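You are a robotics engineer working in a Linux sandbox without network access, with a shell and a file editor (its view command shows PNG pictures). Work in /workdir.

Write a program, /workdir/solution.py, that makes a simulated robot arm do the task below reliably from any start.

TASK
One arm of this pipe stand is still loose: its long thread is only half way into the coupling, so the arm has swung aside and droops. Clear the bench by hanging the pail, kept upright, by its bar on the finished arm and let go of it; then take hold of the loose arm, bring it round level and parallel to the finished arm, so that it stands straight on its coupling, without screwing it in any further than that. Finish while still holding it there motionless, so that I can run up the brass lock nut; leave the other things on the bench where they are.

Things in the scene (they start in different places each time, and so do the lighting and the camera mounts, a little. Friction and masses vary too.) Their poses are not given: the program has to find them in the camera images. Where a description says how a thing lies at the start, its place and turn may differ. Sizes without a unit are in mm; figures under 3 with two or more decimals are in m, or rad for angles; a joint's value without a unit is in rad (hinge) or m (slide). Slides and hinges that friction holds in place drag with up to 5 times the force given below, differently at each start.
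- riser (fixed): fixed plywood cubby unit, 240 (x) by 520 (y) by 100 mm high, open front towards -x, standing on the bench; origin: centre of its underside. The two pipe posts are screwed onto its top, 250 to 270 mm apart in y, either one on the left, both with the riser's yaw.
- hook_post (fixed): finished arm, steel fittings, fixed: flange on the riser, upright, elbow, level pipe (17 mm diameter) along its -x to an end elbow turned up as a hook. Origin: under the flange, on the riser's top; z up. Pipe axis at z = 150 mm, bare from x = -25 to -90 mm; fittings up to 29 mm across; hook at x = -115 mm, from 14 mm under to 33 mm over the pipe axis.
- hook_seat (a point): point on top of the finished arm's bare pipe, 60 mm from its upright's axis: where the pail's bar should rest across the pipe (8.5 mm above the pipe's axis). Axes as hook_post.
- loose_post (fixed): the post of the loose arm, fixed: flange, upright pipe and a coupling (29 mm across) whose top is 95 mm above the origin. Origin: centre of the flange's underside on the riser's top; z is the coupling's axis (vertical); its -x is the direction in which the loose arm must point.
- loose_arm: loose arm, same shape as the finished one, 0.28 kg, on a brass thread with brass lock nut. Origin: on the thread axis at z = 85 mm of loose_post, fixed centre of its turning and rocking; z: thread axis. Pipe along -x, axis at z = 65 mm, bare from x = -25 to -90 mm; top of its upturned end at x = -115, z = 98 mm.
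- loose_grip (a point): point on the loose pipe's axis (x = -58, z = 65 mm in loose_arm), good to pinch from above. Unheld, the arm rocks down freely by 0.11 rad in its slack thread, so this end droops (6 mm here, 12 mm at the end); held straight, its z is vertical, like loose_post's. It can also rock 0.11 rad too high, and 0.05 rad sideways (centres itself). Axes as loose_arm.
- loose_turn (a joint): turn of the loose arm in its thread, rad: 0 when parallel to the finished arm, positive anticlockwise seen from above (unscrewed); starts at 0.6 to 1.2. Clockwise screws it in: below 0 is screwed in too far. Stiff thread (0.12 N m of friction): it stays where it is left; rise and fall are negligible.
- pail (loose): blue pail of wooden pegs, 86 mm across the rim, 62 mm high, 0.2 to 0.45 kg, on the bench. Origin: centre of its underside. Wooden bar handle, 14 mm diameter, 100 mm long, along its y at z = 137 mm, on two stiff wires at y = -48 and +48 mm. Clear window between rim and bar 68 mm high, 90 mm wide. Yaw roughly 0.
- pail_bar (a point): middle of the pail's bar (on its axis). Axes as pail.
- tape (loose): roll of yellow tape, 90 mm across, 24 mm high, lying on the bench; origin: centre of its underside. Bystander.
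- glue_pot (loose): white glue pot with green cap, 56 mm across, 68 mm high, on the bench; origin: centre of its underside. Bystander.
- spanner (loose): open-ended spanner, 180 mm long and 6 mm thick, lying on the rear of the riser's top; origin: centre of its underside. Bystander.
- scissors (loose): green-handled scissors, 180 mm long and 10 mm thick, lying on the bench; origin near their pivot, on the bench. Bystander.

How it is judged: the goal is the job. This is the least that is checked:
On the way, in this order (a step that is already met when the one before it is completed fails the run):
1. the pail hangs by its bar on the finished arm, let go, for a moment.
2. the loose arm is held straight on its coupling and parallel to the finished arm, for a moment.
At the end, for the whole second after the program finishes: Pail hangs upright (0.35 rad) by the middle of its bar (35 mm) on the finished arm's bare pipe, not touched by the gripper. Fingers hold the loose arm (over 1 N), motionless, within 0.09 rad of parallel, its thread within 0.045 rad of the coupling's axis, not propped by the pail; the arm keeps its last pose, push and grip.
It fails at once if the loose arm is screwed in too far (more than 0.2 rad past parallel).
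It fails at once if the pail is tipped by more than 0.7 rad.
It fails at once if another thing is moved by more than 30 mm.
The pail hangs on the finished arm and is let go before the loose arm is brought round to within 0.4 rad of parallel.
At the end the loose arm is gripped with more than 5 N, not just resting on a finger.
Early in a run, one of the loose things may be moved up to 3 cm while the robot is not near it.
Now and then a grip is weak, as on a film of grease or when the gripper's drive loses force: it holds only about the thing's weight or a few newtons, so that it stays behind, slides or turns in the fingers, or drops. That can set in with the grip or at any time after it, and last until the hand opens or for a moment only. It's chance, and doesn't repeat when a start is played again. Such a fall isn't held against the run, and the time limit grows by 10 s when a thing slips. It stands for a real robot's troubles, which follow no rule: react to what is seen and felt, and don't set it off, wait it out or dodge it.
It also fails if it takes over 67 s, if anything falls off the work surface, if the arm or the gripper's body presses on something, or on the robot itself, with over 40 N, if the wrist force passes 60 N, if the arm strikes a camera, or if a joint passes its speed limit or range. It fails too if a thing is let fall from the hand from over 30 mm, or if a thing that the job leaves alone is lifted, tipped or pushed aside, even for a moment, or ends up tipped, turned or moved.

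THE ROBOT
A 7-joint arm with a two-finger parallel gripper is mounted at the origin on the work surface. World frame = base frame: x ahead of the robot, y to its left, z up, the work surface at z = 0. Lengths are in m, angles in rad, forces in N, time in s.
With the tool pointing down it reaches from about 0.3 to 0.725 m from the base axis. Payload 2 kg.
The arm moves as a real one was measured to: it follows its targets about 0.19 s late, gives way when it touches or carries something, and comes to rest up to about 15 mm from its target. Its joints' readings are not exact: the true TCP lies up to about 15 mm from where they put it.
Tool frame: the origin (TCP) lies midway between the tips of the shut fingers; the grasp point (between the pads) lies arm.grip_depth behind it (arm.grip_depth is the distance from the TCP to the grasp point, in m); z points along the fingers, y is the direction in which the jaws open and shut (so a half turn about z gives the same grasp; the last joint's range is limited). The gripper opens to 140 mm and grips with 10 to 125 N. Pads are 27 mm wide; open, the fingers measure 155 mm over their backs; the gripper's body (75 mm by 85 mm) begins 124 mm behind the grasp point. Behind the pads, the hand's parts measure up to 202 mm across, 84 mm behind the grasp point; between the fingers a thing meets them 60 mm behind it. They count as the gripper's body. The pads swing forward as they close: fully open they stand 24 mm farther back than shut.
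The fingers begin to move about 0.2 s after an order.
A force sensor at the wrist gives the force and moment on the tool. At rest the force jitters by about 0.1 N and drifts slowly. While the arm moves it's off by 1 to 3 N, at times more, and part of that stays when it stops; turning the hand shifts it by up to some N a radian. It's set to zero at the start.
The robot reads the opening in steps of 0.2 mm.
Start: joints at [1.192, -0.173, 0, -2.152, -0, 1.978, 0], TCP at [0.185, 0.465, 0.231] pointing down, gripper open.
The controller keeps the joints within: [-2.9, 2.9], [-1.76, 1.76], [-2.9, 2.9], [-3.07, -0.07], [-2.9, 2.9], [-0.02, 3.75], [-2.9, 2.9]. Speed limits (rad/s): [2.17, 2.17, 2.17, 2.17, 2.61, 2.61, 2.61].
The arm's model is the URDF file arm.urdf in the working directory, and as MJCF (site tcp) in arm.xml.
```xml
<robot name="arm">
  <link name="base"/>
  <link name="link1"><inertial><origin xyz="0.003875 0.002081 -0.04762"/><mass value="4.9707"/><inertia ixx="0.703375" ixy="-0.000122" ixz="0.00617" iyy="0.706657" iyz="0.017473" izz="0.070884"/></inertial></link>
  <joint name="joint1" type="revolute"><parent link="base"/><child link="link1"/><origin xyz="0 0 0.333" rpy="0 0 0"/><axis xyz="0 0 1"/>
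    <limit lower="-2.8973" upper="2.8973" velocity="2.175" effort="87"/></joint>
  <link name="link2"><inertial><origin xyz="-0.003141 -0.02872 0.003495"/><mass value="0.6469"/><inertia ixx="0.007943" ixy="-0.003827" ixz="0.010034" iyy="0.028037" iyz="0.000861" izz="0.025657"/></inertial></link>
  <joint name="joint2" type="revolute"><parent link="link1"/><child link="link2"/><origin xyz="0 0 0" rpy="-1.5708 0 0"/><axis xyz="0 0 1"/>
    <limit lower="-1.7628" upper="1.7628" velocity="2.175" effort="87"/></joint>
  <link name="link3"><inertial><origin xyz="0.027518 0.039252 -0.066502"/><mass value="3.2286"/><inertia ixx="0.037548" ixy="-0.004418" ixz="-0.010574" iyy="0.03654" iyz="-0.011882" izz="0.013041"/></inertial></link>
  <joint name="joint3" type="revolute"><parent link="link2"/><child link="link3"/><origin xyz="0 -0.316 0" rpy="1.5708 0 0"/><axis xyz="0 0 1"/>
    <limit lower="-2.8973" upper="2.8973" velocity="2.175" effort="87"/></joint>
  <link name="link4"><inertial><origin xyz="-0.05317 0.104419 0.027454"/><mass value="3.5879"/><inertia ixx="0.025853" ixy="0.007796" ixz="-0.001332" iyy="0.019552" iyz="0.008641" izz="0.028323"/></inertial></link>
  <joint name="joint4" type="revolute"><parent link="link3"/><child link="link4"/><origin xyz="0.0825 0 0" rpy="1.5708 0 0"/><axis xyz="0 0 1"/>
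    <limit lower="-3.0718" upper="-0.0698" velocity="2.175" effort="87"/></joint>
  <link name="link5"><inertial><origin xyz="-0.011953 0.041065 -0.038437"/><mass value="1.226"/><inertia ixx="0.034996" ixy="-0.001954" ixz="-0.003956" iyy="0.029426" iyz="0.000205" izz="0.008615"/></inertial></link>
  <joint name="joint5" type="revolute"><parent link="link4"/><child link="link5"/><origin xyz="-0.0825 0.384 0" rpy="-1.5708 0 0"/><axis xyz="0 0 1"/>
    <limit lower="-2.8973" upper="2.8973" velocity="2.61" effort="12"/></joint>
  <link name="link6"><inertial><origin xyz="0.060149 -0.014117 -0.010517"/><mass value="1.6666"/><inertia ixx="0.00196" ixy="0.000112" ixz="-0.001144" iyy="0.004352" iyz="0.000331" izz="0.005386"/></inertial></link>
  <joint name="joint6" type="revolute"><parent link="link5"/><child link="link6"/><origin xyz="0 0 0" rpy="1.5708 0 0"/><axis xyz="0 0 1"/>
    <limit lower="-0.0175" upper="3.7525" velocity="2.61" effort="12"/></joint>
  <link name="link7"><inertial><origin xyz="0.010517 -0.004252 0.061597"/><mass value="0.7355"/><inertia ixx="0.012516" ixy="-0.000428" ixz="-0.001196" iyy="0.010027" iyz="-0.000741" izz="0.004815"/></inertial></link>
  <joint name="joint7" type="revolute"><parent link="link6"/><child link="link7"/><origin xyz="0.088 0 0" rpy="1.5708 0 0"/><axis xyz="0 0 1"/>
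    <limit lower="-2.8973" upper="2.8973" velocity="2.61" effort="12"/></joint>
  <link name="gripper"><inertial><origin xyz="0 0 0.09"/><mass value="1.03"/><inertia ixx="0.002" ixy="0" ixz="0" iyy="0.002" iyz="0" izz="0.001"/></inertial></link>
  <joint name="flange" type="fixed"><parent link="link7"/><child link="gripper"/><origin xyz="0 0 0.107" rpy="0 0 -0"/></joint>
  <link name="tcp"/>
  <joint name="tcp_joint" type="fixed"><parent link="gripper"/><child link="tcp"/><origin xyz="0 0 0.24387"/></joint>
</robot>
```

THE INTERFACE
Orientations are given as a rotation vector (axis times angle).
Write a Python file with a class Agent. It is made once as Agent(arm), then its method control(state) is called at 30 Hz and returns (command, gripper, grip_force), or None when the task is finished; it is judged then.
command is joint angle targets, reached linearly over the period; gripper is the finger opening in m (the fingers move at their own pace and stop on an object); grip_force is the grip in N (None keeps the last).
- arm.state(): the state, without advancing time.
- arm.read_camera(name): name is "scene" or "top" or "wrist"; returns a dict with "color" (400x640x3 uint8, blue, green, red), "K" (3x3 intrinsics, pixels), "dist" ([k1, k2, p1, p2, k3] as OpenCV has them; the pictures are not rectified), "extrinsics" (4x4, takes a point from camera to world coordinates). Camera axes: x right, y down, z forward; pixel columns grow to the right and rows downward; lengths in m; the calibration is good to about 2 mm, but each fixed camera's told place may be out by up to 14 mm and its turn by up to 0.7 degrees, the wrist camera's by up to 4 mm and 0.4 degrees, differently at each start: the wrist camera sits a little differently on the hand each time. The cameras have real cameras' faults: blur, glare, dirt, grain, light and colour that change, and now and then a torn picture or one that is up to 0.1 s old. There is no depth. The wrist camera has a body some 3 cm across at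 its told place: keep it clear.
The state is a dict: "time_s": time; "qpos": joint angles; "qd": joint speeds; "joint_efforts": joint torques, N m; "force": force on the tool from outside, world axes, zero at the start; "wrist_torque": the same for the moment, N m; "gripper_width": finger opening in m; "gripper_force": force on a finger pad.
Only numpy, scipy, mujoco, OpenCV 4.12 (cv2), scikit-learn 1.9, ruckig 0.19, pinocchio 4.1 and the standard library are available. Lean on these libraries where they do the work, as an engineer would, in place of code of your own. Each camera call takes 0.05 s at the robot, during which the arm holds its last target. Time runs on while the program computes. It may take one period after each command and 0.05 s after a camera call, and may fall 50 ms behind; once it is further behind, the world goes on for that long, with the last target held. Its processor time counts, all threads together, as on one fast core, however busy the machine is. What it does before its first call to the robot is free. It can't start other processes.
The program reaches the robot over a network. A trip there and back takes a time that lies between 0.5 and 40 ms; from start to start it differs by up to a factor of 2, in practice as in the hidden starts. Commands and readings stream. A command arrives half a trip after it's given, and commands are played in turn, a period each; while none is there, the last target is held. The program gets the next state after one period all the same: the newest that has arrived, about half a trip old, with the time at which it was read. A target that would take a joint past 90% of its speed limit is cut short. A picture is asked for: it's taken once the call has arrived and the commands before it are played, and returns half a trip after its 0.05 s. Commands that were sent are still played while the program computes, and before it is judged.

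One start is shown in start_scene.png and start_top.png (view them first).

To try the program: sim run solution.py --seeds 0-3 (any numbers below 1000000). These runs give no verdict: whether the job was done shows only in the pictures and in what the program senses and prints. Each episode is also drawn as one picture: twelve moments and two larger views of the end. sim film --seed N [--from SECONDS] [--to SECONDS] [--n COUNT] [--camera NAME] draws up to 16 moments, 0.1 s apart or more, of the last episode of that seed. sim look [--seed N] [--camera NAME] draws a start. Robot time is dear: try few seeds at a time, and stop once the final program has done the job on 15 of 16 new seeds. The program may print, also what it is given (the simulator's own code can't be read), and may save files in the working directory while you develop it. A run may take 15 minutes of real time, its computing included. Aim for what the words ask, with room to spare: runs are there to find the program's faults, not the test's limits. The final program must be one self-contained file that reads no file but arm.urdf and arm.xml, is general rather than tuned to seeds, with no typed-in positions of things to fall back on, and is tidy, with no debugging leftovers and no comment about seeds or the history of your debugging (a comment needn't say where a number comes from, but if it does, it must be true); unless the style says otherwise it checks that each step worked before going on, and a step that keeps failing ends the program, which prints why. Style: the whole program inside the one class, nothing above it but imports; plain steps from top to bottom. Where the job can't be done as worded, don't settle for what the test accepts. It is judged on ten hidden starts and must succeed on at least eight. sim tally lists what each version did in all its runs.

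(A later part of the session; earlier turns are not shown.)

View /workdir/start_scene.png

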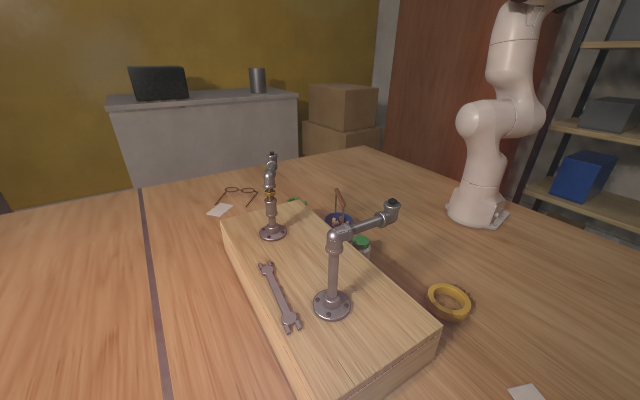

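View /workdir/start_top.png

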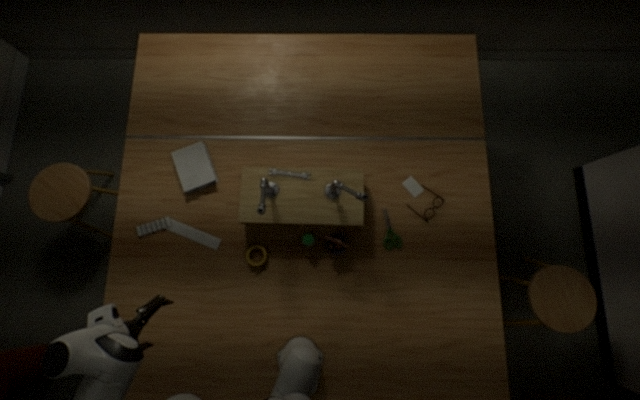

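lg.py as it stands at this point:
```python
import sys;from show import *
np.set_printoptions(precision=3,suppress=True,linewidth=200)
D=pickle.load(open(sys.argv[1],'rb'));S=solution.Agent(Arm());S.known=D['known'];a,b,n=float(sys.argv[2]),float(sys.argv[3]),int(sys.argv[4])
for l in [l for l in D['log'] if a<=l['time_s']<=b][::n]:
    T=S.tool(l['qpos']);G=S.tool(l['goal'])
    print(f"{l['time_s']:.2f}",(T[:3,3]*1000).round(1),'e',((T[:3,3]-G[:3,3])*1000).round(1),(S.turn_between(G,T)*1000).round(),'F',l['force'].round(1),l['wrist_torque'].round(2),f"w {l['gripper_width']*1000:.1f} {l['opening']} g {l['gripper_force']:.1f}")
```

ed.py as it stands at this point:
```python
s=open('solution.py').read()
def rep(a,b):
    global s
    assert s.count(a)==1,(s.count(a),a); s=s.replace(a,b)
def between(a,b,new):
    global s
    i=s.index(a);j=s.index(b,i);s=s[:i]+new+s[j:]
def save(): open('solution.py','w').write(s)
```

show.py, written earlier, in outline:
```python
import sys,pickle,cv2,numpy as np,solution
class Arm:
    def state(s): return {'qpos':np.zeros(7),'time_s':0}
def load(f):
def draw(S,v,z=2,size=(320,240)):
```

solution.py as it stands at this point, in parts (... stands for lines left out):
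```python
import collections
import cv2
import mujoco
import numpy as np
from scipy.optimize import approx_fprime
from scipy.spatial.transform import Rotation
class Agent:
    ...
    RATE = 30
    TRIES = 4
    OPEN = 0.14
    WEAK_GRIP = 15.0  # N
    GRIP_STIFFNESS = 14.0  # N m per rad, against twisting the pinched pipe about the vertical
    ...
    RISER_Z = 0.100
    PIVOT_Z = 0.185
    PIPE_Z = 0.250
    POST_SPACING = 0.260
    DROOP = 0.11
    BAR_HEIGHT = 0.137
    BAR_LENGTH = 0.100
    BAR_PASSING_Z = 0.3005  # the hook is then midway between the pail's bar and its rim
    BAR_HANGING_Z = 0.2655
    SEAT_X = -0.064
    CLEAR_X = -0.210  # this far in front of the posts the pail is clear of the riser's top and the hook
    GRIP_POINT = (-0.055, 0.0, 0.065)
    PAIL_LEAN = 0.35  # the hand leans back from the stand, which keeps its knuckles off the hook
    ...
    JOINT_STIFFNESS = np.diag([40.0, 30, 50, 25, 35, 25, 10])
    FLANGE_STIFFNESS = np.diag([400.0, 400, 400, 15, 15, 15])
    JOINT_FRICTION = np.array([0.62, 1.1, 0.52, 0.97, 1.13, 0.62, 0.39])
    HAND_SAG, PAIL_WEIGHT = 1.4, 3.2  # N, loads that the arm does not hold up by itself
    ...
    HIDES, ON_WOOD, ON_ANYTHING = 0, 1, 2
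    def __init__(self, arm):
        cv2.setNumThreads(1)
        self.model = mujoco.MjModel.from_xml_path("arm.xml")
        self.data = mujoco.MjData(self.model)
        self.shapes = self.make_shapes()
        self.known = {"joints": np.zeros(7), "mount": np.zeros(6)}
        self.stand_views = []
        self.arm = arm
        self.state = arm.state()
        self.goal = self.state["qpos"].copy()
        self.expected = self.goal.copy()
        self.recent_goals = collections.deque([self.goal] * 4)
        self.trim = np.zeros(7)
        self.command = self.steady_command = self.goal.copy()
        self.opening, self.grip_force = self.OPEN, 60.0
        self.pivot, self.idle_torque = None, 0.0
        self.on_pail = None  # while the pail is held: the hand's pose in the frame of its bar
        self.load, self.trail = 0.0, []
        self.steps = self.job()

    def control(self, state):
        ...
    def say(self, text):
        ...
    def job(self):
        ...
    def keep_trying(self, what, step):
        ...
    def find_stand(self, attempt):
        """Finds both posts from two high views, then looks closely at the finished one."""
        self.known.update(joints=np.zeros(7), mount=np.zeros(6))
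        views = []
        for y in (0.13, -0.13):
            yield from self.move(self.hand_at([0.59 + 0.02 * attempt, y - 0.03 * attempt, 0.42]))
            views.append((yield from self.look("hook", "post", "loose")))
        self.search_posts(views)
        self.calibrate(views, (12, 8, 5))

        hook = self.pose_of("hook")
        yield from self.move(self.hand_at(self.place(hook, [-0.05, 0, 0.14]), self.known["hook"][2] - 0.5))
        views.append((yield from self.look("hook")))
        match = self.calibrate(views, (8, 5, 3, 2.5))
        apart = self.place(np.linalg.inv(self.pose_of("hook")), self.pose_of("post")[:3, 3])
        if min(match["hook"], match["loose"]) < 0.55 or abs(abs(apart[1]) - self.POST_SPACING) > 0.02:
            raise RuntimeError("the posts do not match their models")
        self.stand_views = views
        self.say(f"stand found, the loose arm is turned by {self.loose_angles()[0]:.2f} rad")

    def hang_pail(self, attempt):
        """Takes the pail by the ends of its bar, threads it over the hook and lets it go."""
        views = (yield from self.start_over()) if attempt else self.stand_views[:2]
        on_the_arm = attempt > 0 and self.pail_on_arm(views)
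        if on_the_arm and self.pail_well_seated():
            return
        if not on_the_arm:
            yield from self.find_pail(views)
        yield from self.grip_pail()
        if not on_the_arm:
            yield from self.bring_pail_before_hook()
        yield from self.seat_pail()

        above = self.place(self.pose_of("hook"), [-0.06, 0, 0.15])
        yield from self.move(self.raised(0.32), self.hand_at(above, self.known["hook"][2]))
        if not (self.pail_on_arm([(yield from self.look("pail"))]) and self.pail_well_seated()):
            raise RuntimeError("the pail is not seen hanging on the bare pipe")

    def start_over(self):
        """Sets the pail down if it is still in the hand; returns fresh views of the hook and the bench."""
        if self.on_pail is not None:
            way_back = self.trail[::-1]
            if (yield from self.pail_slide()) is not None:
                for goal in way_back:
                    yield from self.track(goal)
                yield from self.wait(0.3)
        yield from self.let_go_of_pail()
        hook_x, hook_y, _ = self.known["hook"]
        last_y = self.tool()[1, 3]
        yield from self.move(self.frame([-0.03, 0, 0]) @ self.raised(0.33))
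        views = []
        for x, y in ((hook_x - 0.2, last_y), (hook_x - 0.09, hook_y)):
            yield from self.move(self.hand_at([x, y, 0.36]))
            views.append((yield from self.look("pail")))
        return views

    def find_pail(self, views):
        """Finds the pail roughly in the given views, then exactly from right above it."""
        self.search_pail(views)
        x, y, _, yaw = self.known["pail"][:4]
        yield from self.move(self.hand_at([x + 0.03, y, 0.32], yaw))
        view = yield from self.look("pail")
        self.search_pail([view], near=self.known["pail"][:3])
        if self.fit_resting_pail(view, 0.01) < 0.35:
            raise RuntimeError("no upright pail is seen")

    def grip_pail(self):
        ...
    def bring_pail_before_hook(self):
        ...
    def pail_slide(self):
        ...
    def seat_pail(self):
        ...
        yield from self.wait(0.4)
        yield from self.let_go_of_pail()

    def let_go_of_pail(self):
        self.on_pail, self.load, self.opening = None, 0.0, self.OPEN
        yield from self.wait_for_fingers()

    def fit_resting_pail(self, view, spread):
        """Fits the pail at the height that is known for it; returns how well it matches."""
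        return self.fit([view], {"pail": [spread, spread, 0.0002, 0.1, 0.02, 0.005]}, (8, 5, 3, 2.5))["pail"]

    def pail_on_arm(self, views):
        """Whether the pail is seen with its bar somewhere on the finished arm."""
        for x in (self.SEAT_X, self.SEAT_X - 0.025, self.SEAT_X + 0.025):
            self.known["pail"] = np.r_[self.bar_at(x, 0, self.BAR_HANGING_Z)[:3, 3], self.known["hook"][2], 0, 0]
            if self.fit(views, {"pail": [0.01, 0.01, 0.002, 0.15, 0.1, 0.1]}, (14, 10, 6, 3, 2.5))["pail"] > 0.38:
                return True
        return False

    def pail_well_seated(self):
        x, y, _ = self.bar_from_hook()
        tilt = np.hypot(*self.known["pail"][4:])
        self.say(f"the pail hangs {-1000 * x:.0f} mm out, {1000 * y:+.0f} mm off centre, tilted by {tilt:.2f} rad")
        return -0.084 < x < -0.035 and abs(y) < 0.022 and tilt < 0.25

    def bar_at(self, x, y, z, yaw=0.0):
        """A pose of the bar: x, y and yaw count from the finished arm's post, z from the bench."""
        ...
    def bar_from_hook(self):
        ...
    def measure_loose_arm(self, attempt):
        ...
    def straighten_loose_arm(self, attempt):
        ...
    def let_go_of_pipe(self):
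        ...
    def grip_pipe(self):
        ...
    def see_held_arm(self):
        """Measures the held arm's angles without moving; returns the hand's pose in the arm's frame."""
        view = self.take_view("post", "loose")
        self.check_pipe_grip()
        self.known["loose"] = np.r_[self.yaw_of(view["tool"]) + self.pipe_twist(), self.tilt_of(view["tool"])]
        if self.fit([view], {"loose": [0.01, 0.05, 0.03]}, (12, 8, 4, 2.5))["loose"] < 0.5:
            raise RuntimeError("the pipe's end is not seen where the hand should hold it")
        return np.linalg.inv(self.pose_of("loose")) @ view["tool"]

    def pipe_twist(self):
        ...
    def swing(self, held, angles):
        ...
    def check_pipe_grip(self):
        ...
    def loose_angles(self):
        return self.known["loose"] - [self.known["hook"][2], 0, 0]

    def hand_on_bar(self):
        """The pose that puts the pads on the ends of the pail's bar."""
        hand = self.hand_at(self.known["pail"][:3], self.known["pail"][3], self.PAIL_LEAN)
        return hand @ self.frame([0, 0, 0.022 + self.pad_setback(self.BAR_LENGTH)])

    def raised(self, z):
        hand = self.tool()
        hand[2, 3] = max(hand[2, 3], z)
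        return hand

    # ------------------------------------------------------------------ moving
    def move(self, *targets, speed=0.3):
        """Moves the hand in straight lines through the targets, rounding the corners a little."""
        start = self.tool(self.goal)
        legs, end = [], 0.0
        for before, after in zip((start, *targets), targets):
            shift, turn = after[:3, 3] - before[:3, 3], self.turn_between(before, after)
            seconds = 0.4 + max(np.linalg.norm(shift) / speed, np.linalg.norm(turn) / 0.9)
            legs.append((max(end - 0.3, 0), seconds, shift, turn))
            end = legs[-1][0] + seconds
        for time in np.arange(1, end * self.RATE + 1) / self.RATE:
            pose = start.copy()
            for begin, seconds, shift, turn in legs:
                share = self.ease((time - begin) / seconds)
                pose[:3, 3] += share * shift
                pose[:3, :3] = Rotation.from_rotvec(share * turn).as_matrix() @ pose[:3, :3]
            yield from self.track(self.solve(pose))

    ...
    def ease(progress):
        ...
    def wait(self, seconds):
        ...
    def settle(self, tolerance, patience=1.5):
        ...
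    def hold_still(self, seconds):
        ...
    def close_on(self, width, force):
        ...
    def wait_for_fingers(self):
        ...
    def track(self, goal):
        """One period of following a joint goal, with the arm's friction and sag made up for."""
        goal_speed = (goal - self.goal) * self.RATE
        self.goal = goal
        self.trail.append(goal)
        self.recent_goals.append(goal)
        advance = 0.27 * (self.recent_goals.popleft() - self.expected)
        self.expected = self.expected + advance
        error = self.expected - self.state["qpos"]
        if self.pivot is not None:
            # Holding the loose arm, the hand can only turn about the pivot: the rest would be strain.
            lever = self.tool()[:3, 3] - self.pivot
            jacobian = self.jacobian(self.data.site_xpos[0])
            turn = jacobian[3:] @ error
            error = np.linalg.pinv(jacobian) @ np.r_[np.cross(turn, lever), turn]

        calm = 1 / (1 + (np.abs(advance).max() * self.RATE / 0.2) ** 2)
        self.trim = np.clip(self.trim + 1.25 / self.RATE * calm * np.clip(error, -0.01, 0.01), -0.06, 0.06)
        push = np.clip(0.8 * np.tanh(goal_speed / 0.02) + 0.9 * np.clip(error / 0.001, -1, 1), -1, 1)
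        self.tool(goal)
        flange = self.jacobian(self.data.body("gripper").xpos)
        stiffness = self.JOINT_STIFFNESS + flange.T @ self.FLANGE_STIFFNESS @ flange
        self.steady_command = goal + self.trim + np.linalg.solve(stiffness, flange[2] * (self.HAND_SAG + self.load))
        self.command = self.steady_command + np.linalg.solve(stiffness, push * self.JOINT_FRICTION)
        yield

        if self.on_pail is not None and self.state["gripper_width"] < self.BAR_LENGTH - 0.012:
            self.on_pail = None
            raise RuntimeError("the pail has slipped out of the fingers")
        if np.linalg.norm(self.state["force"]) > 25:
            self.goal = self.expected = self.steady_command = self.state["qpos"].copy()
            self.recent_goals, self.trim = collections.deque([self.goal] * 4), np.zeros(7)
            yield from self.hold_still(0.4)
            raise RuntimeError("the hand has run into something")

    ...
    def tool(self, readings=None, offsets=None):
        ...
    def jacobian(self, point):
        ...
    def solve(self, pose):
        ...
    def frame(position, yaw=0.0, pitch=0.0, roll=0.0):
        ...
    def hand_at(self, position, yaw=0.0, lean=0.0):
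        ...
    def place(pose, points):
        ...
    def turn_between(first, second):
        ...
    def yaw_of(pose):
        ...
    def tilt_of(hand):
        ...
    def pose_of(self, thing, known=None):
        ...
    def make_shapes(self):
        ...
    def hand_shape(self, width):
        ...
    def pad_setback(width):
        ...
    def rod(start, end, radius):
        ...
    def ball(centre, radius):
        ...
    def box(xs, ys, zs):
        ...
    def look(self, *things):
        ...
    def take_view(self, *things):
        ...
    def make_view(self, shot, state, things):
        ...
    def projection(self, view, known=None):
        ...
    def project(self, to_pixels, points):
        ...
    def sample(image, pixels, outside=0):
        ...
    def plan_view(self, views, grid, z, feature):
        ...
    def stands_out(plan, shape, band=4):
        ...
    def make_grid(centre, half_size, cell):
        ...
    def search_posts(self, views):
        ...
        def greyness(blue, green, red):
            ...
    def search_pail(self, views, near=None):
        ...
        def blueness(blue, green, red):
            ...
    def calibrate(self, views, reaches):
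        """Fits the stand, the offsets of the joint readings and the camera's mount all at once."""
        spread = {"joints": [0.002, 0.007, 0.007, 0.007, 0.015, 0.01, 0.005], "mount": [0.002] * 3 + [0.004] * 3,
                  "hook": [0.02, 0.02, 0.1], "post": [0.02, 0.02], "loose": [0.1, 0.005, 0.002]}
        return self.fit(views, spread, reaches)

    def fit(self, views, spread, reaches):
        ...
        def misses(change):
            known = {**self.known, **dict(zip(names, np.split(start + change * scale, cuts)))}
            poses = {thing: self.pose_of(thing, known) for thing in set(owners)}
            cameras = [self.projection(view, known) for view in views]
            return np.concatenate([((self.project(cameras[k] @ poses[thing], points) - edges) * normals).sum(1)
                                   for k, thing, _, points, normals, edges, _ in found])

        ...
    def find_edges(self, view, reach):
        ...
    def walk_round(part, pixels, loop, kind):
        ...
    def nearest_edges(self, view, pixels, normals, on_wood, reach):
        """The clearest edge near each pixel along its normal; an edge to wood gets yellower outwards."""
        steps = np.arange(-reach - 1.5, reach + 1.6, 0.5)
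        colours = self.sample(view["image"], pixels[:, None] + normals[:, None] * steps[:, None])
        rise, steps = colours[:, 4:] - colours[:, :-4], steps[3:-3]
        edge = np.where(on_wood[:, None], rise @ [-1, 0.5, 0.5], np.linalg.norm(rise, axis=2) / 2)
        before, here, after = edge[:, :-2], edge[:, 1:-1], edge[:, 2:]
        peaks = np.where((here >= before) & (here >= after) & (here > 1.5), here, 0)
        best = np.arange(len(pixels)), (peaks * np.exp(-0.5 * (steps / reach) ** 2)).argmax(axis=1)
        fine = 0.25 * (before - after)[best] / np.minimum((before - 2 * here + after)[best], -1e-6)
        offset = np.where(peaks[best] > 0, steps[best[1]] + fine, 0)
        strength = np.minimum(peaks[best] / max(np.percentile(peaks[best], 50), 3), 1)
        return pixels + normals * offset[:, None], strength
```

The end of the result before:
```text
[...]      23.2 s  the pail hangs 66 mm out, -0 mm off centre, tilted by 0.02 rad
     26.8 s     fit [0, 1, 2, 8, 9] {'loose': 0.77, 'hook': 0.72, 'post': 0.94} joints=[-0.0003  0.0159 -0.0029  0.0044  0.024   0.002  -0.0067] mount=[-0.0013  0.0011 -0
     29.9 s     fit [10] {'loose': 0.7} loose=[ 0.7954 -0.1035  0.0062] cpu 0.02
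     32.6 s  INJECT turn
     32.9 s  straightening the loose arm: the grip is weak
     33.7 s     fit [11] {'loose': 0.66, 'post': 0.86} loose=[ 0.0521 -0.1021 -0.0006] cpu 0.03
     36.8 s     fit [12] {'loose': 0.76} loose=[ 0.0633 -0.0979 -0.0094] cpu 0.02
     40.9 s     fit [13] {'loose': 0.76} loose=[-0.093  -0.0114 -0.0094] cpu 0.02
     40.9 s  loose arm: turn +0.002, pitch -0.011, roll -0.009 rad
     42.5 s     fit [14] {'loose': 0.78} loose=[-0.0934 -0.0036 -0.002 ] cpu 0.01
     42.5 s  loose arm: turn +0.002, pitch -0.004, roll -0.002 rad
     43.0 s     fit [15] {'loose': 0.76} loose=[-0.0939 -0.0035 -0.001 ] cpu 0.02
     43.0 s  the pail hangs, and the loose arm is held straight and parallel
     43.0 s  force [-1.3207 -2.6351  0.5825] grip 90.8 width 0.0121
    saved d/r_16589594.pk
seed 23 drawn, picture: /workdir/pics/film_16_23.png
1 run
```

```bash
cd /workdir; python3 lg.py d/r_16254372.pk 12.8 17 3; python3 show.py d/r_16254372.pk 3,4,5,6; cp m.png a.png; python3 show.py d/r_16480849.pk 5,6,7,8; cp m.png b.png; python3 show.py d/r_16589594.pk 0,1,2,3,8,9,10,15; python3 -c "
import cv2,numpy as np
cv2.imwrite('m.png',np.vstack([cv2.imread(f) for f in('a.png','b.png','m.png')]))"; sim film --seed 22 --from 16 --to 22 --n 12
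```

View /workdir/m.png

View /workdir/pics/film_15_22.png

```text
12.81 [461.2 135.6 106.9] e [ 1.  -0.2  1.6] [ 1. -3. -0.] F [ 2.4 -0.8  1. ] [-0.02  0.55  0.05] w 97.8 0.0 g 65.7
12.99 [461.2 135.6 106.9] e [ 0.9 -0.2  0.2] [ 1. -3. -0.] F [ 2.5 -0.7  1.2] [-0.02  0.52  0.05] w 97.8 0.0 g 65.7
13.09 [461.3 135.6 107. ] e [ 0.7 -0.1 -3.5] [ 1. -2. -0.] F [ 2.1 -0.6 -0. ] [0.06 0.71 0.06] w 97.8 0.0 g 65.7
13.19 [461.1 135.5 106.9] e [ 1.1 -0.2 -6.4] [-0. -0. -0.] F [ 0.9 -1.1 -0.6] [-0.    1.01  0.01] w 102.8 0.0 g 0.0
13.29 [462.3 135.7 108.7] e [ 2.4  0.1 -4.6] [ 1. -3. -1.] F [ 2.3 -0.7  0. ] [0.05 0.81 0.04] w 103.9 0.0 g 0.0
13.39 [463.  135.4 112.2] e [ 3.1 -0.3 -1.1] [ 1. -6. -1.] F [ 1.7 -1.   0.4] [0.02 0.85 0.04] w 103.9 0.0 g 0.0
13.49 [463.6 135.  116. ] e [ 3.6 -0.7  2.7] [  1. -11.  -2.] F [ 1.6 -1.1  0.9] [0.03 0.86 0.03] w 103.9 0.0 g 0.0
13.59 [463.7 134.8 118.4] e [ 3.7 -0.8  5.1] [  1. -13.  -2.] F [ 1.5 -0.6  1.1] [0.02 0.85 0.03] w 103.9 0.0 g 0.0
13.78 [463.  135.1 118. ] e [ 2.4 -0.6  7.5] [  1. -12.  -1.] F [ 1.7 -1.   0.5] [0.03 0.88 0.03] w 103.9 0.0 g 0.0
13.88 [462.8 135.1 117.8] e [ 2.5 -0.6 11. ] [  1. -12.  -1.] F [ 1.7 -0.6  0.5] [0.05 0.85 0.05] w 103.9 0.0 g 0.0
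13.97 [462.2 135.  116.4] e [ 2.1 -0.8 11.1] [  0. -10.  -1.] F [ 1.8 -0.6  0.6] [0.04 0.84 0.04] w 103.9 0.0 g 0.0
14.07 [462.  135.6 113.9] e [0. 0. 0.] [0. 0. 0.] F [-14.6 -10.4  37. ] [-3.34  0.61 -1.11] w 98.8 0.0 g 34.1
14.18 [464.1 137.2 114.8] e [2.1 1.6 0.9] [ 4. -6.  2.] F [ 0.6 -1.2  7.7] [-0.68  0.32  0.01] w 97.2 0.0 g 69.7
14.28 [464.3 137.3 114.9] e [2.3 1.7 1. ] [ 4. -7.  3.] F [1.7 0.  2.4] [0.03 0.68 0.09] w 97.2 0.0 g 69.2
14.38 [464.3 137.3 114.9] e [2.3 1.7 1. ] [ 4. -7.  3.] F [ 1.6 -0.1  2.1] [0.1  0.73 0.11] w 97.2 0.0 g 69.2
14.47 [464.3 137.3 114.9] e [2.3 1.7 1. ] [ 4. -7.  3.] F [ 1.6 -0.1  1.9] [0.14 0.77 0.09] w 97.2 0.0 g 69.2
14.66 [464.2 137.2 115. ] e [4.  1.4 9.6] [  5. -15.   2.] F [ 2.  -0.5 -1. ] [0.08 0.96 0.08] w 97.2 0.0 g 68.9
14.76 [463.9 136.9 114.9] e [3.6 1.1 8.1] [  4. -14.   2.] F [ 1.8 -0.9  1.3] [-0.23  0.78  0.  ] w 97.2 0.0 g 69.2
14.86 [463.9 136.9 114.9] e [3.3 1.2 4.4] [  4. -12.   2.] F [ 1.6 -0.7  1.4] [-0.17  0.73  0.01] w 97.2 0.0 g 69.1
14.96 [463.9 136.9 114.9] e [3.9 1.3 1.6] [  4. -12.   2.] F [ 1.8 -0.6  1.4] [-0.15  0.73  0.02] w 97.2 0.0 g 69.1
15.06 [463.9 136.9 114.9] e [3.9 1.3 1.6] [  4. -12.   2.] F [ 1.8 -0.8  1.5] [-0.14  0.73  0.04] w 97.2 0.0 g 69.1
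15.16 [463.8 136.9 114.8] e [3.9 1.2 1.5] [  4. -11.   2.] F [ 1.8 -0.4  2. ] [0.02 0.65 0.06] w 97.2 0.0 g 69.1
15.26 [463.8 136.9 114.8] e [3.9 1.2 1.5] [  4. -11.   2.] F [ 2.  -0.3  2.1] [0.01 0.61 0.07] w 97.2 0.0 g 69.2
15.36 [463.6 136.7 114.9] e [3.6 1.1 1.6] [  3. -11.   2.] F [2.4 0.  0.2] [0.17 0.69 0.12] w 97.2 0.0 g 69.0
15.46 [462.7 135.9 114.8] e [2.1 0.2 4.4] [ 2. -9.  1.] F [ 2.1 -0.2 -0. ] [0.2  0.78 0.07] w 97.2 0.0 g 69.0
15.56 [462.2 135.5 114.8] e [ 1.9 -0.3  8. ] [ 2. -8. -1.] F [ 1.4 -0.6  0.7] [0.11 0.88 0.03] w 97.2 0.0 g 69.0
15.66 [462.2 135.5 114.7] e [ 2.  -0.3  9.4] [ 2. -8. -1.] F [ 0.9 -1.3  3.4] [-0.12  0.79 -0.02] w 97.2 0.0 g 69.1
15.76 [462.2 135.5 114.7] e [ 2.  -0.3  9.3] [ 2. -8. -1.] F [ 0.2 -1.5  5.4] [-0.28  0.72 -0.08] w 97.2 0.0 g 69.3
15.86 [462.5 135.7 114.7] e [ 2.4 -0.1  9.4] [  2. -10.   0.] F [ 0.1 -1.6  5.6] [-0.27  0.81 -0.07] w 97.2 0.0 g 69.4
15.96 [462.8 135.9 114.7] e [2.7 0.1 9.4] [  2. -11.   1.] F [ 0.3 -1.9  5.9] [-0.32  0.75 -0.08] w 97.2 0.0 g 69.4
16.06 [463.1 136.  114.7] e [2.9 0.2 9.4] [  2. -12.   1.] F [-0.3 -1.5  6.2] [-0.26  0.81 -0.04] w 97.2 0.14 g 69.4
16.16 [463.2 136.  114.6] e [3.  0.2 9.2] [  2. -12.   1.] F [-0.7 -1.7  9.4] [-0.34  0.65 -0.08] w 97.2 0.14 g 69.8
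16.26 [462.7 135.9 113.6] e [2.5 0.1 8.2] [  1. -10.   1.] F [ 2.2 -0.5  2.3] [0.08 0.68 0.07] w 103.2 0.14 g 0.0
16.36 [458.7 134.9 106.3] e [-1.5 -0.9  1. ] [-2.  2.  0.] F [ 1.1 -1.3  0.9] [0.   0.91 0.03] w 127.9 0.14 g 0.0
16.46 [456.4 134.8 100.3] e [-3.7 -1.  -5. ] [-3. 11. -0.] F [ 1.5 -0.7 -0. ] [0.02 0.84 0.04] w 140.0 0.14 g 0.0
16.56 [455.8 135.1  97.3] e [-4.3 -0.7 -8.1] [-3. 15. -0.] F [ 2.2 -0.8 -0.1] [0.06 0.82 0.05] w 140.0 0.14 g 0.0
16.66 [456.2 135.2  97.6] e [ -3.5  -0.5 -10.7] [-3. 15. -0.] F [ 1.9 -0.6  0.8] [0.04 0.81 0.03] w 140.0 0.14 g 0.0
16.76 [457.  135.5  98.4] e [ -1.1  -0.2 -20.2] [-2. 12. -0.] F [ 1.6 -0.6  0.4] [0.05 0.82 0.05] w 140.0 0.14 g 0.0
16.86 [457.8 135.1 100. ] e [  2.6  -0.4 -38.5] [-3. 10. -1.] F [ 1.5 -1.  -0.3] [0.07 0.84 0.05] w 140.0 0.14 g 0.0
16.96 [458.  133.3 104.9] e [  7.1  -2.  -62. ] [-6. 11. -3.] F [ 2.4 -1.7 -0.9] [0.02 0.83 0.04] w 140.0 0.14 g 0.0
picture: /workdir/pics/part_0_22.png
```

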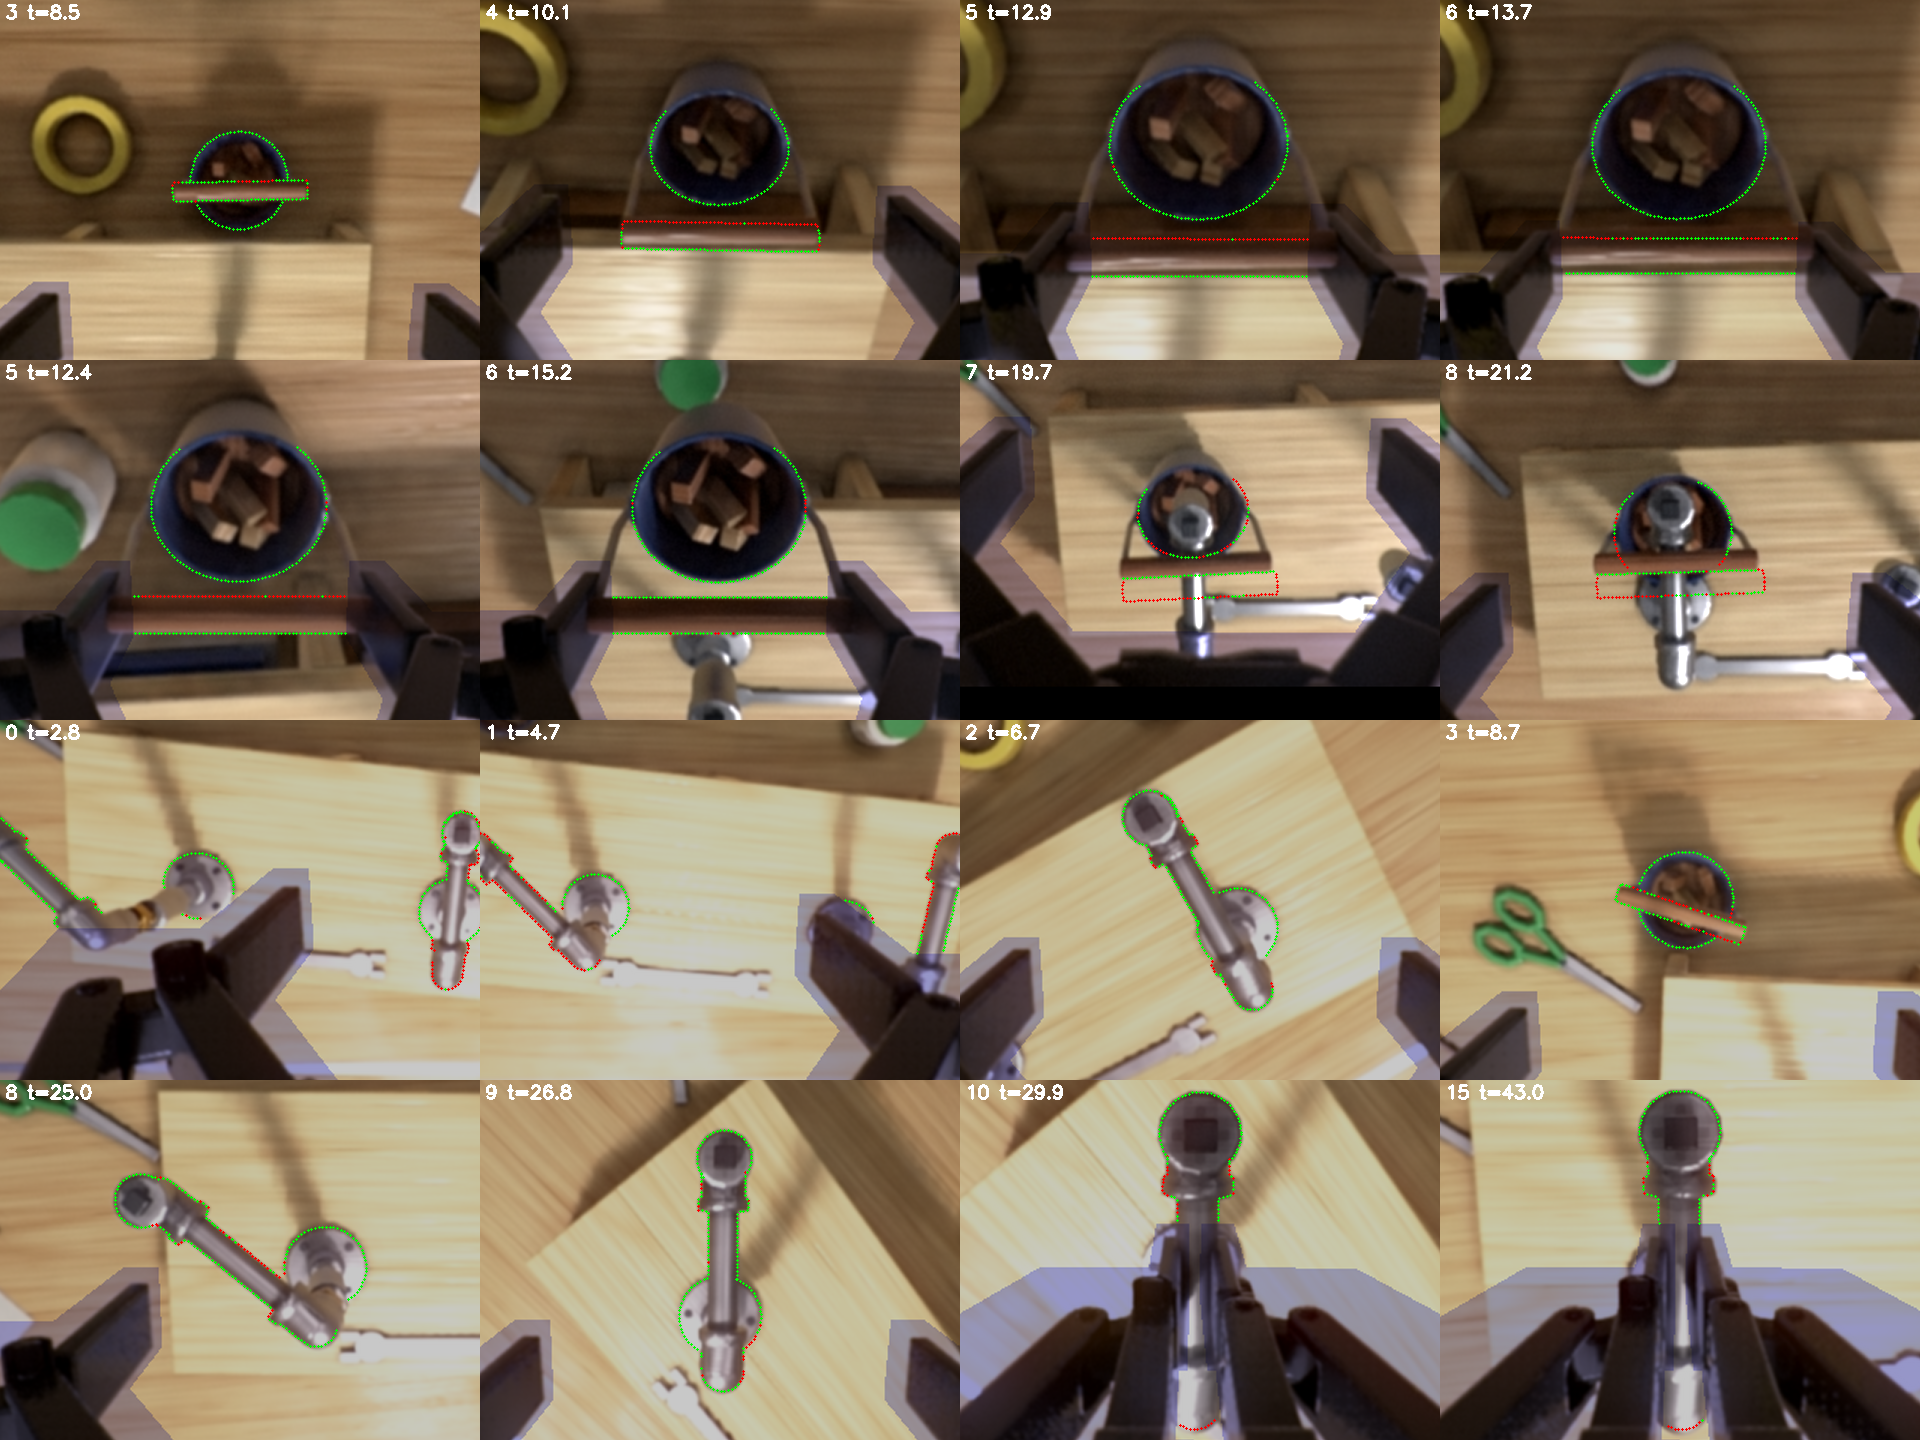

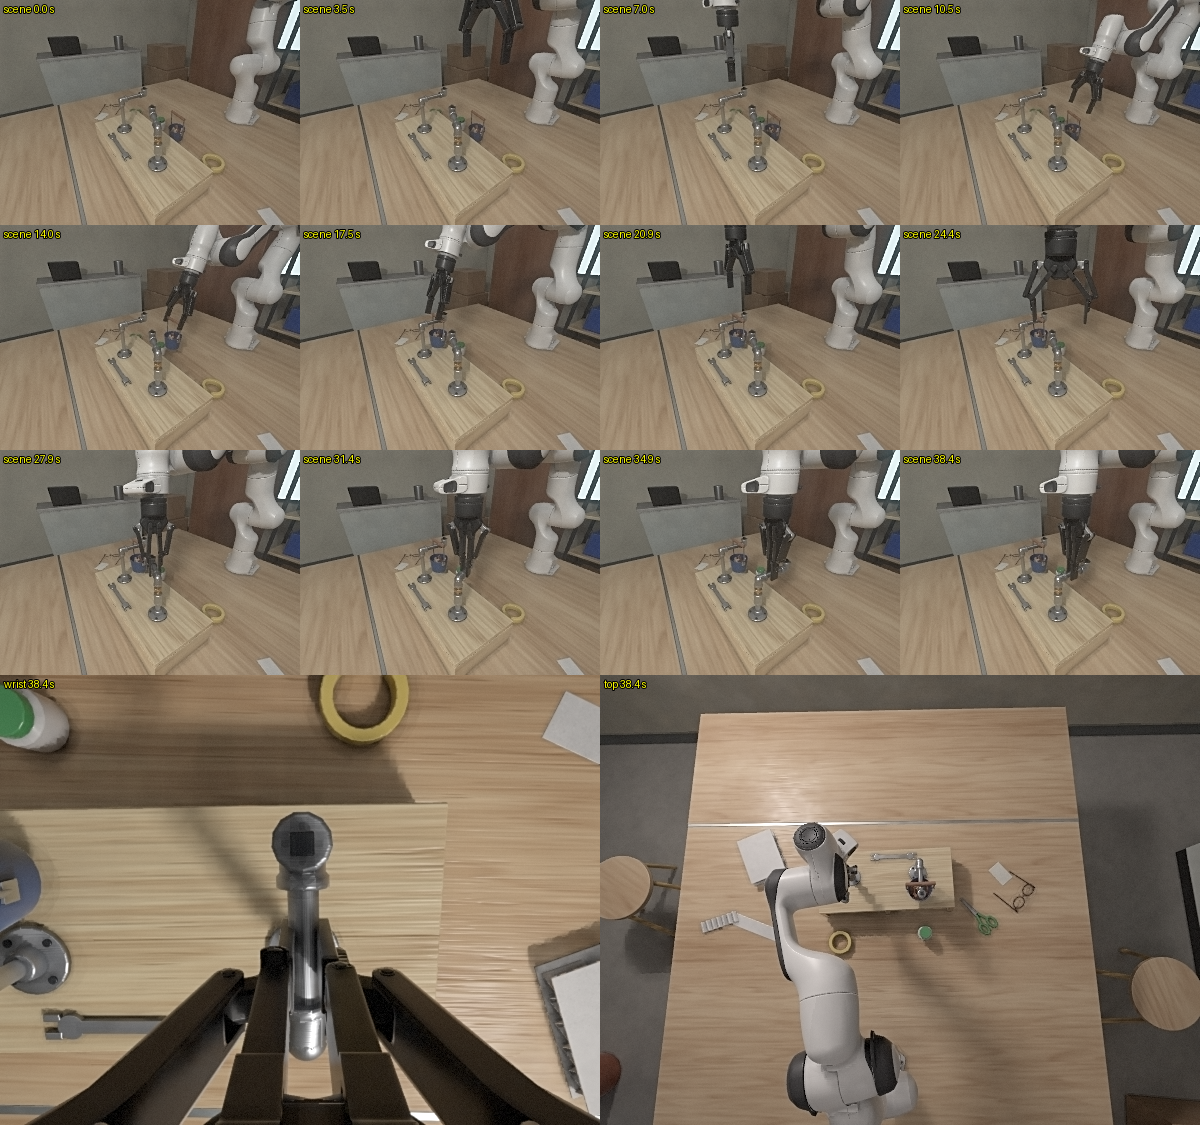

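```bash
cd /workdir; cp solution.py old.py; python3 - <<'E'
from ed import *
between("    def fit_resting_pail(","    def pail_well_seated",'''    def fit_resting_pail(self, view, spread):
        """Fits the pail, upright and at the height that is known for it; returns how well it matches."""
        return self.fit([view], {"pail": [spread, spread, 0.0002, 0.1, 0.001, 0.005]}, (8, 5, 3, 2.5))["pail"]

    def pail_on_arm(self, view):
        """Whether the pail is seen with its bar somewhere on the finished arm."""
        fits = []
        for x in np.arange(-0.105, -0.035, 0.01):
            self.known["pail"] = np.r_[self.bar_at(x, 0, self.BAR_HANGING_Z)[:3, 3], self.known["hook"][2], 0, 0]
            match = self.fit([view], {"pail": [0.005, 0.01, 0.002, 0.15, 0.003, 0.1]}, (12, 8, 4, 2.5))["pail"]
            fits.append((match, self.known["pail"]))
        match, self.known["pail"] = max(fits, key=lambda fit: fit[0])
        return match > 0.42

''')
rep("self.pail_on_arm(views)","self.pail_on_arm(views[-1])")
rep('self.pail_on_arm([(yield from self.look("pail"))])','self.pail_on_arm((yield from self.look("pail")))')
rep("""        above = self.place(self.pose_of("hook"), [-0.06, 0, 0.15])
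        yield from self.move(self.raised(0.32), self.hand_at(above, self.known["hook"][2]))
""","""        yield from self.move(self.raised(0.32), self.hand_over_seat())
""")
between("        if self.on_pail is not None:\n            way_back","    def find_pail(",'''        if self.on_pail is not None and (yield from self.pail_slide()) is not None:
            while self.trail:
                yield from self.track(self.trail.pop())
            yield from self.wait(0.3)
        yield from self.let_go_of_pail()
        over_bench = self.hand_at([self.known["hook"][0] - 0.2, self.tool()[1, 3], 0.36])
        yield from self.move(self.frame([-0.04, 0, 0]) @ self.raised(0.33), over_bench)
        bench_view = yield from self.look("pail")
        yield from self.move(self.hand_over_seat())
        return [bench_view, (yield from self.look("pail"))]

''')
rep("    def raised(",'''    def hand_over_seat(self):
        return self.hand_at(self.bar_at(self.SEAT_X, 0, 0.335)[:3, 3], self.known["hook"][2])

    def raised(''')
rep("        self.trail.append(goal)\n","")
rep("            yield from self.track(self.solve(pose))\n","            self.trail.append(self.solve(pose))\n            yield from self.track(self.trail[-1])\n")
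rep("TRIES = 4","TRIES = 5")
rep("""        if np.linalg.norm(self.state["force"]) > 25:
""","""        self.recent_forces.append(self.state["force"])
        if np.linalg.norm(np.mean(self.recent_forces, axis=0)) > 20:
            self.recent_forces.clear()
""")
rep("        self.trim = np.zeros(7)\n","        self.recent_forces = collections.deque(maxlen=3)\n        self.trim = np.zeros(7)\n")
# bloom
rep('self.known = {"joints": np.zeros(7), "mount": np.zeros(6)}','self.known = {"joints": np.zeros(7), "mount": np.zeros(6), "bloom": np.zeros(1)}')
rep("self.known.update(joints=np.zeros(7), mount=np.zeros(6))","self.known.update(joints=np.zeros(7), mount=np.zeros(6), bloom=np.zeros(1))")
rep('"loose": [0.1, 0.005, 0.002]}','"loose": [0.1, 0.002, 0.001], "bloom": [0.5]}')
rep("""- edges) * normals).sum(1)
                                   for k, thing, _, points, normals, edges, _ in found])""","""- edges) * normals).sum(1)
                                   for k, thing, _, points, normals, edges, _ in found]) - known["bloom"]""")
rep('{"loose": [0.01, 0.05, 0.03]}','{"loose": [0.01, 0.05, 0.03], "bloom": [0.2]}')
rep("""        edge = np.where(on_wood[:, None], rise @ [-1, 0.5, 0.5], np.linalg.norm(rise, axis=2) / 2)
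""","""        glare = np.clip((colours[:, -6:, 2].mean(axis=1, keepdims=True) - 205) / 40, 0, 1)
        to_wood = rise @ [-1, 0.5, 0.5] + self.GL * glare * rise.mean(axis=2)
        edge = np.where(on_wood[:, None], to_wood, np.linalg.norm(rise, axis=2) / 2)
""")
rep("    RATE = 30\n","    RATE = 30\n    GL=.5\n")
save()
E
cat > t6.py <<'E'
from show import *
import glob
np.set_printoptions(precision=3,suppress=True,linewidth=220)
for f in sorted(glob.glob('d/r_*.pk'))[1:]:
  D,S,vs=load(f);print(f)
  for gl in (0,.5):
    S.GL=gl;b={'bloom':np.zeros(1)};o=[]
    S.known=dict(joints=np.zeros(7),mount=np.zeros(6),**b);S.search_posts(vs[:2]);S.calibrate(vs[:2],(12,8,5));S.calibrate(vs[:3],(8,5,3,2.5))
    ids=[x[0] for x in D['fits'] if len(x[0])==5][-1];r=S.calibrate([vs[i] for i in ids],(6,4,2.5))
    o+=[np.array([r['hook'],r['loose']]).round(2),S.known['bloom'].round(2),S.known['loose'][1:],'|']
    L=[x for x in D['fits'] if list(x[1])==['loose']]
    for x in (L[0],*L[-2:]):
        S.known['loose']=x[3]['loose'];r=S.fit([vs[x[0][0]]],{**x[1],'bloom':[.2]},x[2]);o+=[S.loose_angles(),round(r['loose'],2)]
    print('  ',*o)
  o=[]
  for i,(sh,st,th,k) in enumerate(D['shots']):
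    if th==('pail',) and vs[i]['tool'][2,3]>.325:
        S.known={**k,**b};m=[];F=S.fit;S.fit=lambda *a:(m.append(F(*a)),m[-1])[1];r=S.pail_on_arm(vs[i]);del S.fit
        o+=[i,r,round(max(x['pail'] for x in m),2),S.bar_from_hook()]
  print('     on arm',*o)
E
python3 t6.py
```

```text
d/r_15737950.pk
   [0.95 0.94] [0.09] [-0.11  -0.001] | [ 0.823 -0.109  0.007] 0.97 [ 0.003  0.001 -0.004] 0.94 [ 0.024 -0.115  0.005] 0.72
   [0.96 0.94] [0.09] [-0.111 -0.001] | [ 0.822 -0.109  0.007] 0.97 [ 0.003  0.001 -0.004] 0.92 [ 0.024 -0.114  0.004] 0.78
     on arm 7 True 0.75 [-0.064 -0.001  0.264]
d/r_15738832.pk
   [0.96 0.94] [0.04] [-0.113  0.001] | [ 0.719 -0.109  0.007] 0.98 [ 0.001 -0.002 -0.002] 0.97 [ 0.016 -0.115 -0.001] 0.75
   [0.97 0.93] [-0.06] [-0.114  0.001] | [ 0.719 -0.111  0.007] 0.98 [ 0.001 -0.003 -0.003] 0.95 [ 0.015 -0.116  0.   ] 0.78
     on arm 7 True 0.72 [-0.065 -0.001  0.263]
d/r_15972144.pk
   [0.95 0.95] [0.12] [-0.11   0.001] | [ 0.632 -0.111  0.002] 0.99 [ 0.    -0.008 -0.   ] 0.95 [ 0.002 -0.111 -0.002] 0.96
   [0.96 0.94] [0.12] [-0.11   0.001] | [ 0.631 -0.111  0.003] 0.99 [-0.001 -0.009  0.001] 0.95 [ 0.002 -0.112 -0.002] 0.97
     on arm 7 True 0.72 [-0.065  0.     0.263]
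d/r_15973723.pk
   [0.91 0.96] [0.12] [-0.111 -0.   ] | [ 0.86  -0.109  0.011] 0.98 [ 0.004 -0.002  0.005] 0.94 [ 0.005 -0.115  0.002] 0.93
   [0.91 0.97] [0.12] [-0.112 -0.   ] | [ 0.859 -0.11   0.012] 0.98 [ 0.    -0.001  0.01 ] 0.97 [ 0.004 -0.114  0.004] 0.94
     on arm 7 True 0.75 [-0.066 -0.001  0.264]
d/r_15977944.pk
   [0.93 0.96] [0.05] [-0.111  0.   ] | [ 0.681 -0.112  0.002] 0.98 [ 0.009 -0.001 -0.003] 0.99 [ 0.01  -0.115 -0.   ] 0.97
   [0.93 0.96] [0.05] [-0.111  0.   ] | [ 0.681 -0.112  0.002] 0.98 [ 0.009 -0.001 -0.003] 0.99 [ 0.01  -0.115 -0.   ] 0.97
     on arm 7 True 0.73 [-0.065  0.001  0.262]
d/r_15978616.pk
   [0.92 0.98] [0.17] [-0.111 -0.   ] | [ 0.757 -0.111 -0.001] 0.95 [ 0.013 -0.01  -0.01 ] 0.99 [ 0.014 -0.114 -0.002] 0.95
   [0.94 0.99] [0.05] [-0.11 -0.  ] | [ 0.753 -0.112 -0.   ] 0.93 [ 0.013 -0.012 -0.013] 0.98 [ 0.012 -0.115 -0.002] 0.94
     on arm 7 True 0.75 [-0.067  0.     0.265]
d/r_16066155.pk
   [0.97 0.99] [0.08] [-0.115  0.   ] | [ 1.151 -0.114  0.003] 1.0 [ 0.005 -0.004 -0.002] 0.97 [ 0.007 -0.115  0.003] 0.98
   [0.97 0.99] [0.03] [-0.115  0.   ] | [ 1.152 -0.115  0.004] 1.0 [ 0.005 -0.006 -0.001] 0.98 [ 0.008 -0.116  0.003] 0.97
     on arm 7 True 0.65 [-0.065 -0.     0.263]
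d/r_16067084.pk
   [0.92 0.92] [0.07] [-0.108  0.   ] | [ 0.813 -0.104  0.013] 0.99 [ 0.009 -0.003 -0.003] 0.97 [ 0.011 -0.109 -0.002] 0.96
   [0.9  0.94] [-0.01] [-0.108  0.   ] | [ 0.814 -0.103  0.014] 0.99 [ 0.008 -0.002 -0.003] 0.97 [ 0.009 -0.108 -0.   ] 0.97
     on arm 7 True 0.6 [-0.066  0.     0.265]
d/r_16254372.pk
   [0.96 0.95] [0.13] [-0.113  0.   ] | [ 1.018 -0.112  0.009] 0.97 [0.005 0.003 0.001] 0.97 [0.004 0.003 0.003] 0.99
   [0.96 0.95] [0.13] [-0.113  0.   ] | [ 1.018 -0.112  0.009] 0.97 [0.005 0.003 0.001] 0.97 [0.004 0.003 0.003] 0.99
     on arm 8 False 0.0 [-0.106 -0.     0.265] 9 False 0.12 [-0.083  0.     0.266] 14 True 0.76 [-0.067  0.     0.263]
d/r_16382359.pk
   [0.98 0.96] [0.09] [-0.11  0.  ] | [ 0.932 -0.109  0.008] 0.99 [ 0.009 -0.002 -0.002] 0.99 [ 0.01  -0.002 -0.003] 0.99
   [0.98 0.96] [0.09] [-0.11  0.  ] | [ 0.932 -0.109  0.008] 0.99 [ 0.009 -0.002 -0.002] 0.99 [ 0.01  -0.002 -0.003] 0.99
     on arm 6 True 0.46 [-0.054  0.015  0.267] 7 False 0.12 [-0.04  -0.     0.266] 12 True 0.75 [-0.066 -0.001  0.263]
d/r_16480849.pk
   [0.95 0.95] [0.17] [-0.112  0.   ] | [ 1.117 -0.107  0.005] 0.91 [ 0.01  -0.002 -0.001] 0.99 [ 0.009 -0.002 -0.   ] 1.0
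   [0.95 0.95] [0.17] [-0.112  0.   ] | [ 1.117 -0.107  0.005] 0.91 [ 0.01  -0.002 -0.001] 0.99 [ 0.009 -0.002 -0.   ] 1.0
     on arm 7 True 0.92 [-0.078  0.002  0.261] 8 True 0.65 [-0.082  0.001  0.269]
d/r_16589594.pk
   [0.88 0.89] [0.71] [-0.112 -0.   ] | [ 0.896 -0.108 -0.001] 0.8 [ 0.    -0.009  0.011] 0.9 [-0.001 -0.009  0.012] 0.9
   [0.94 0.98] [0.03] [-0.111  0.   ] | [ 0.897 -0.111 -0.001] 0.95 [ 0.001 -0.019  0.011] 0.97 [ 0.001 -0.019  0.01 ] 0.97
     on arm 7 True 0.55 [-0.067 -0.     0.266]
```

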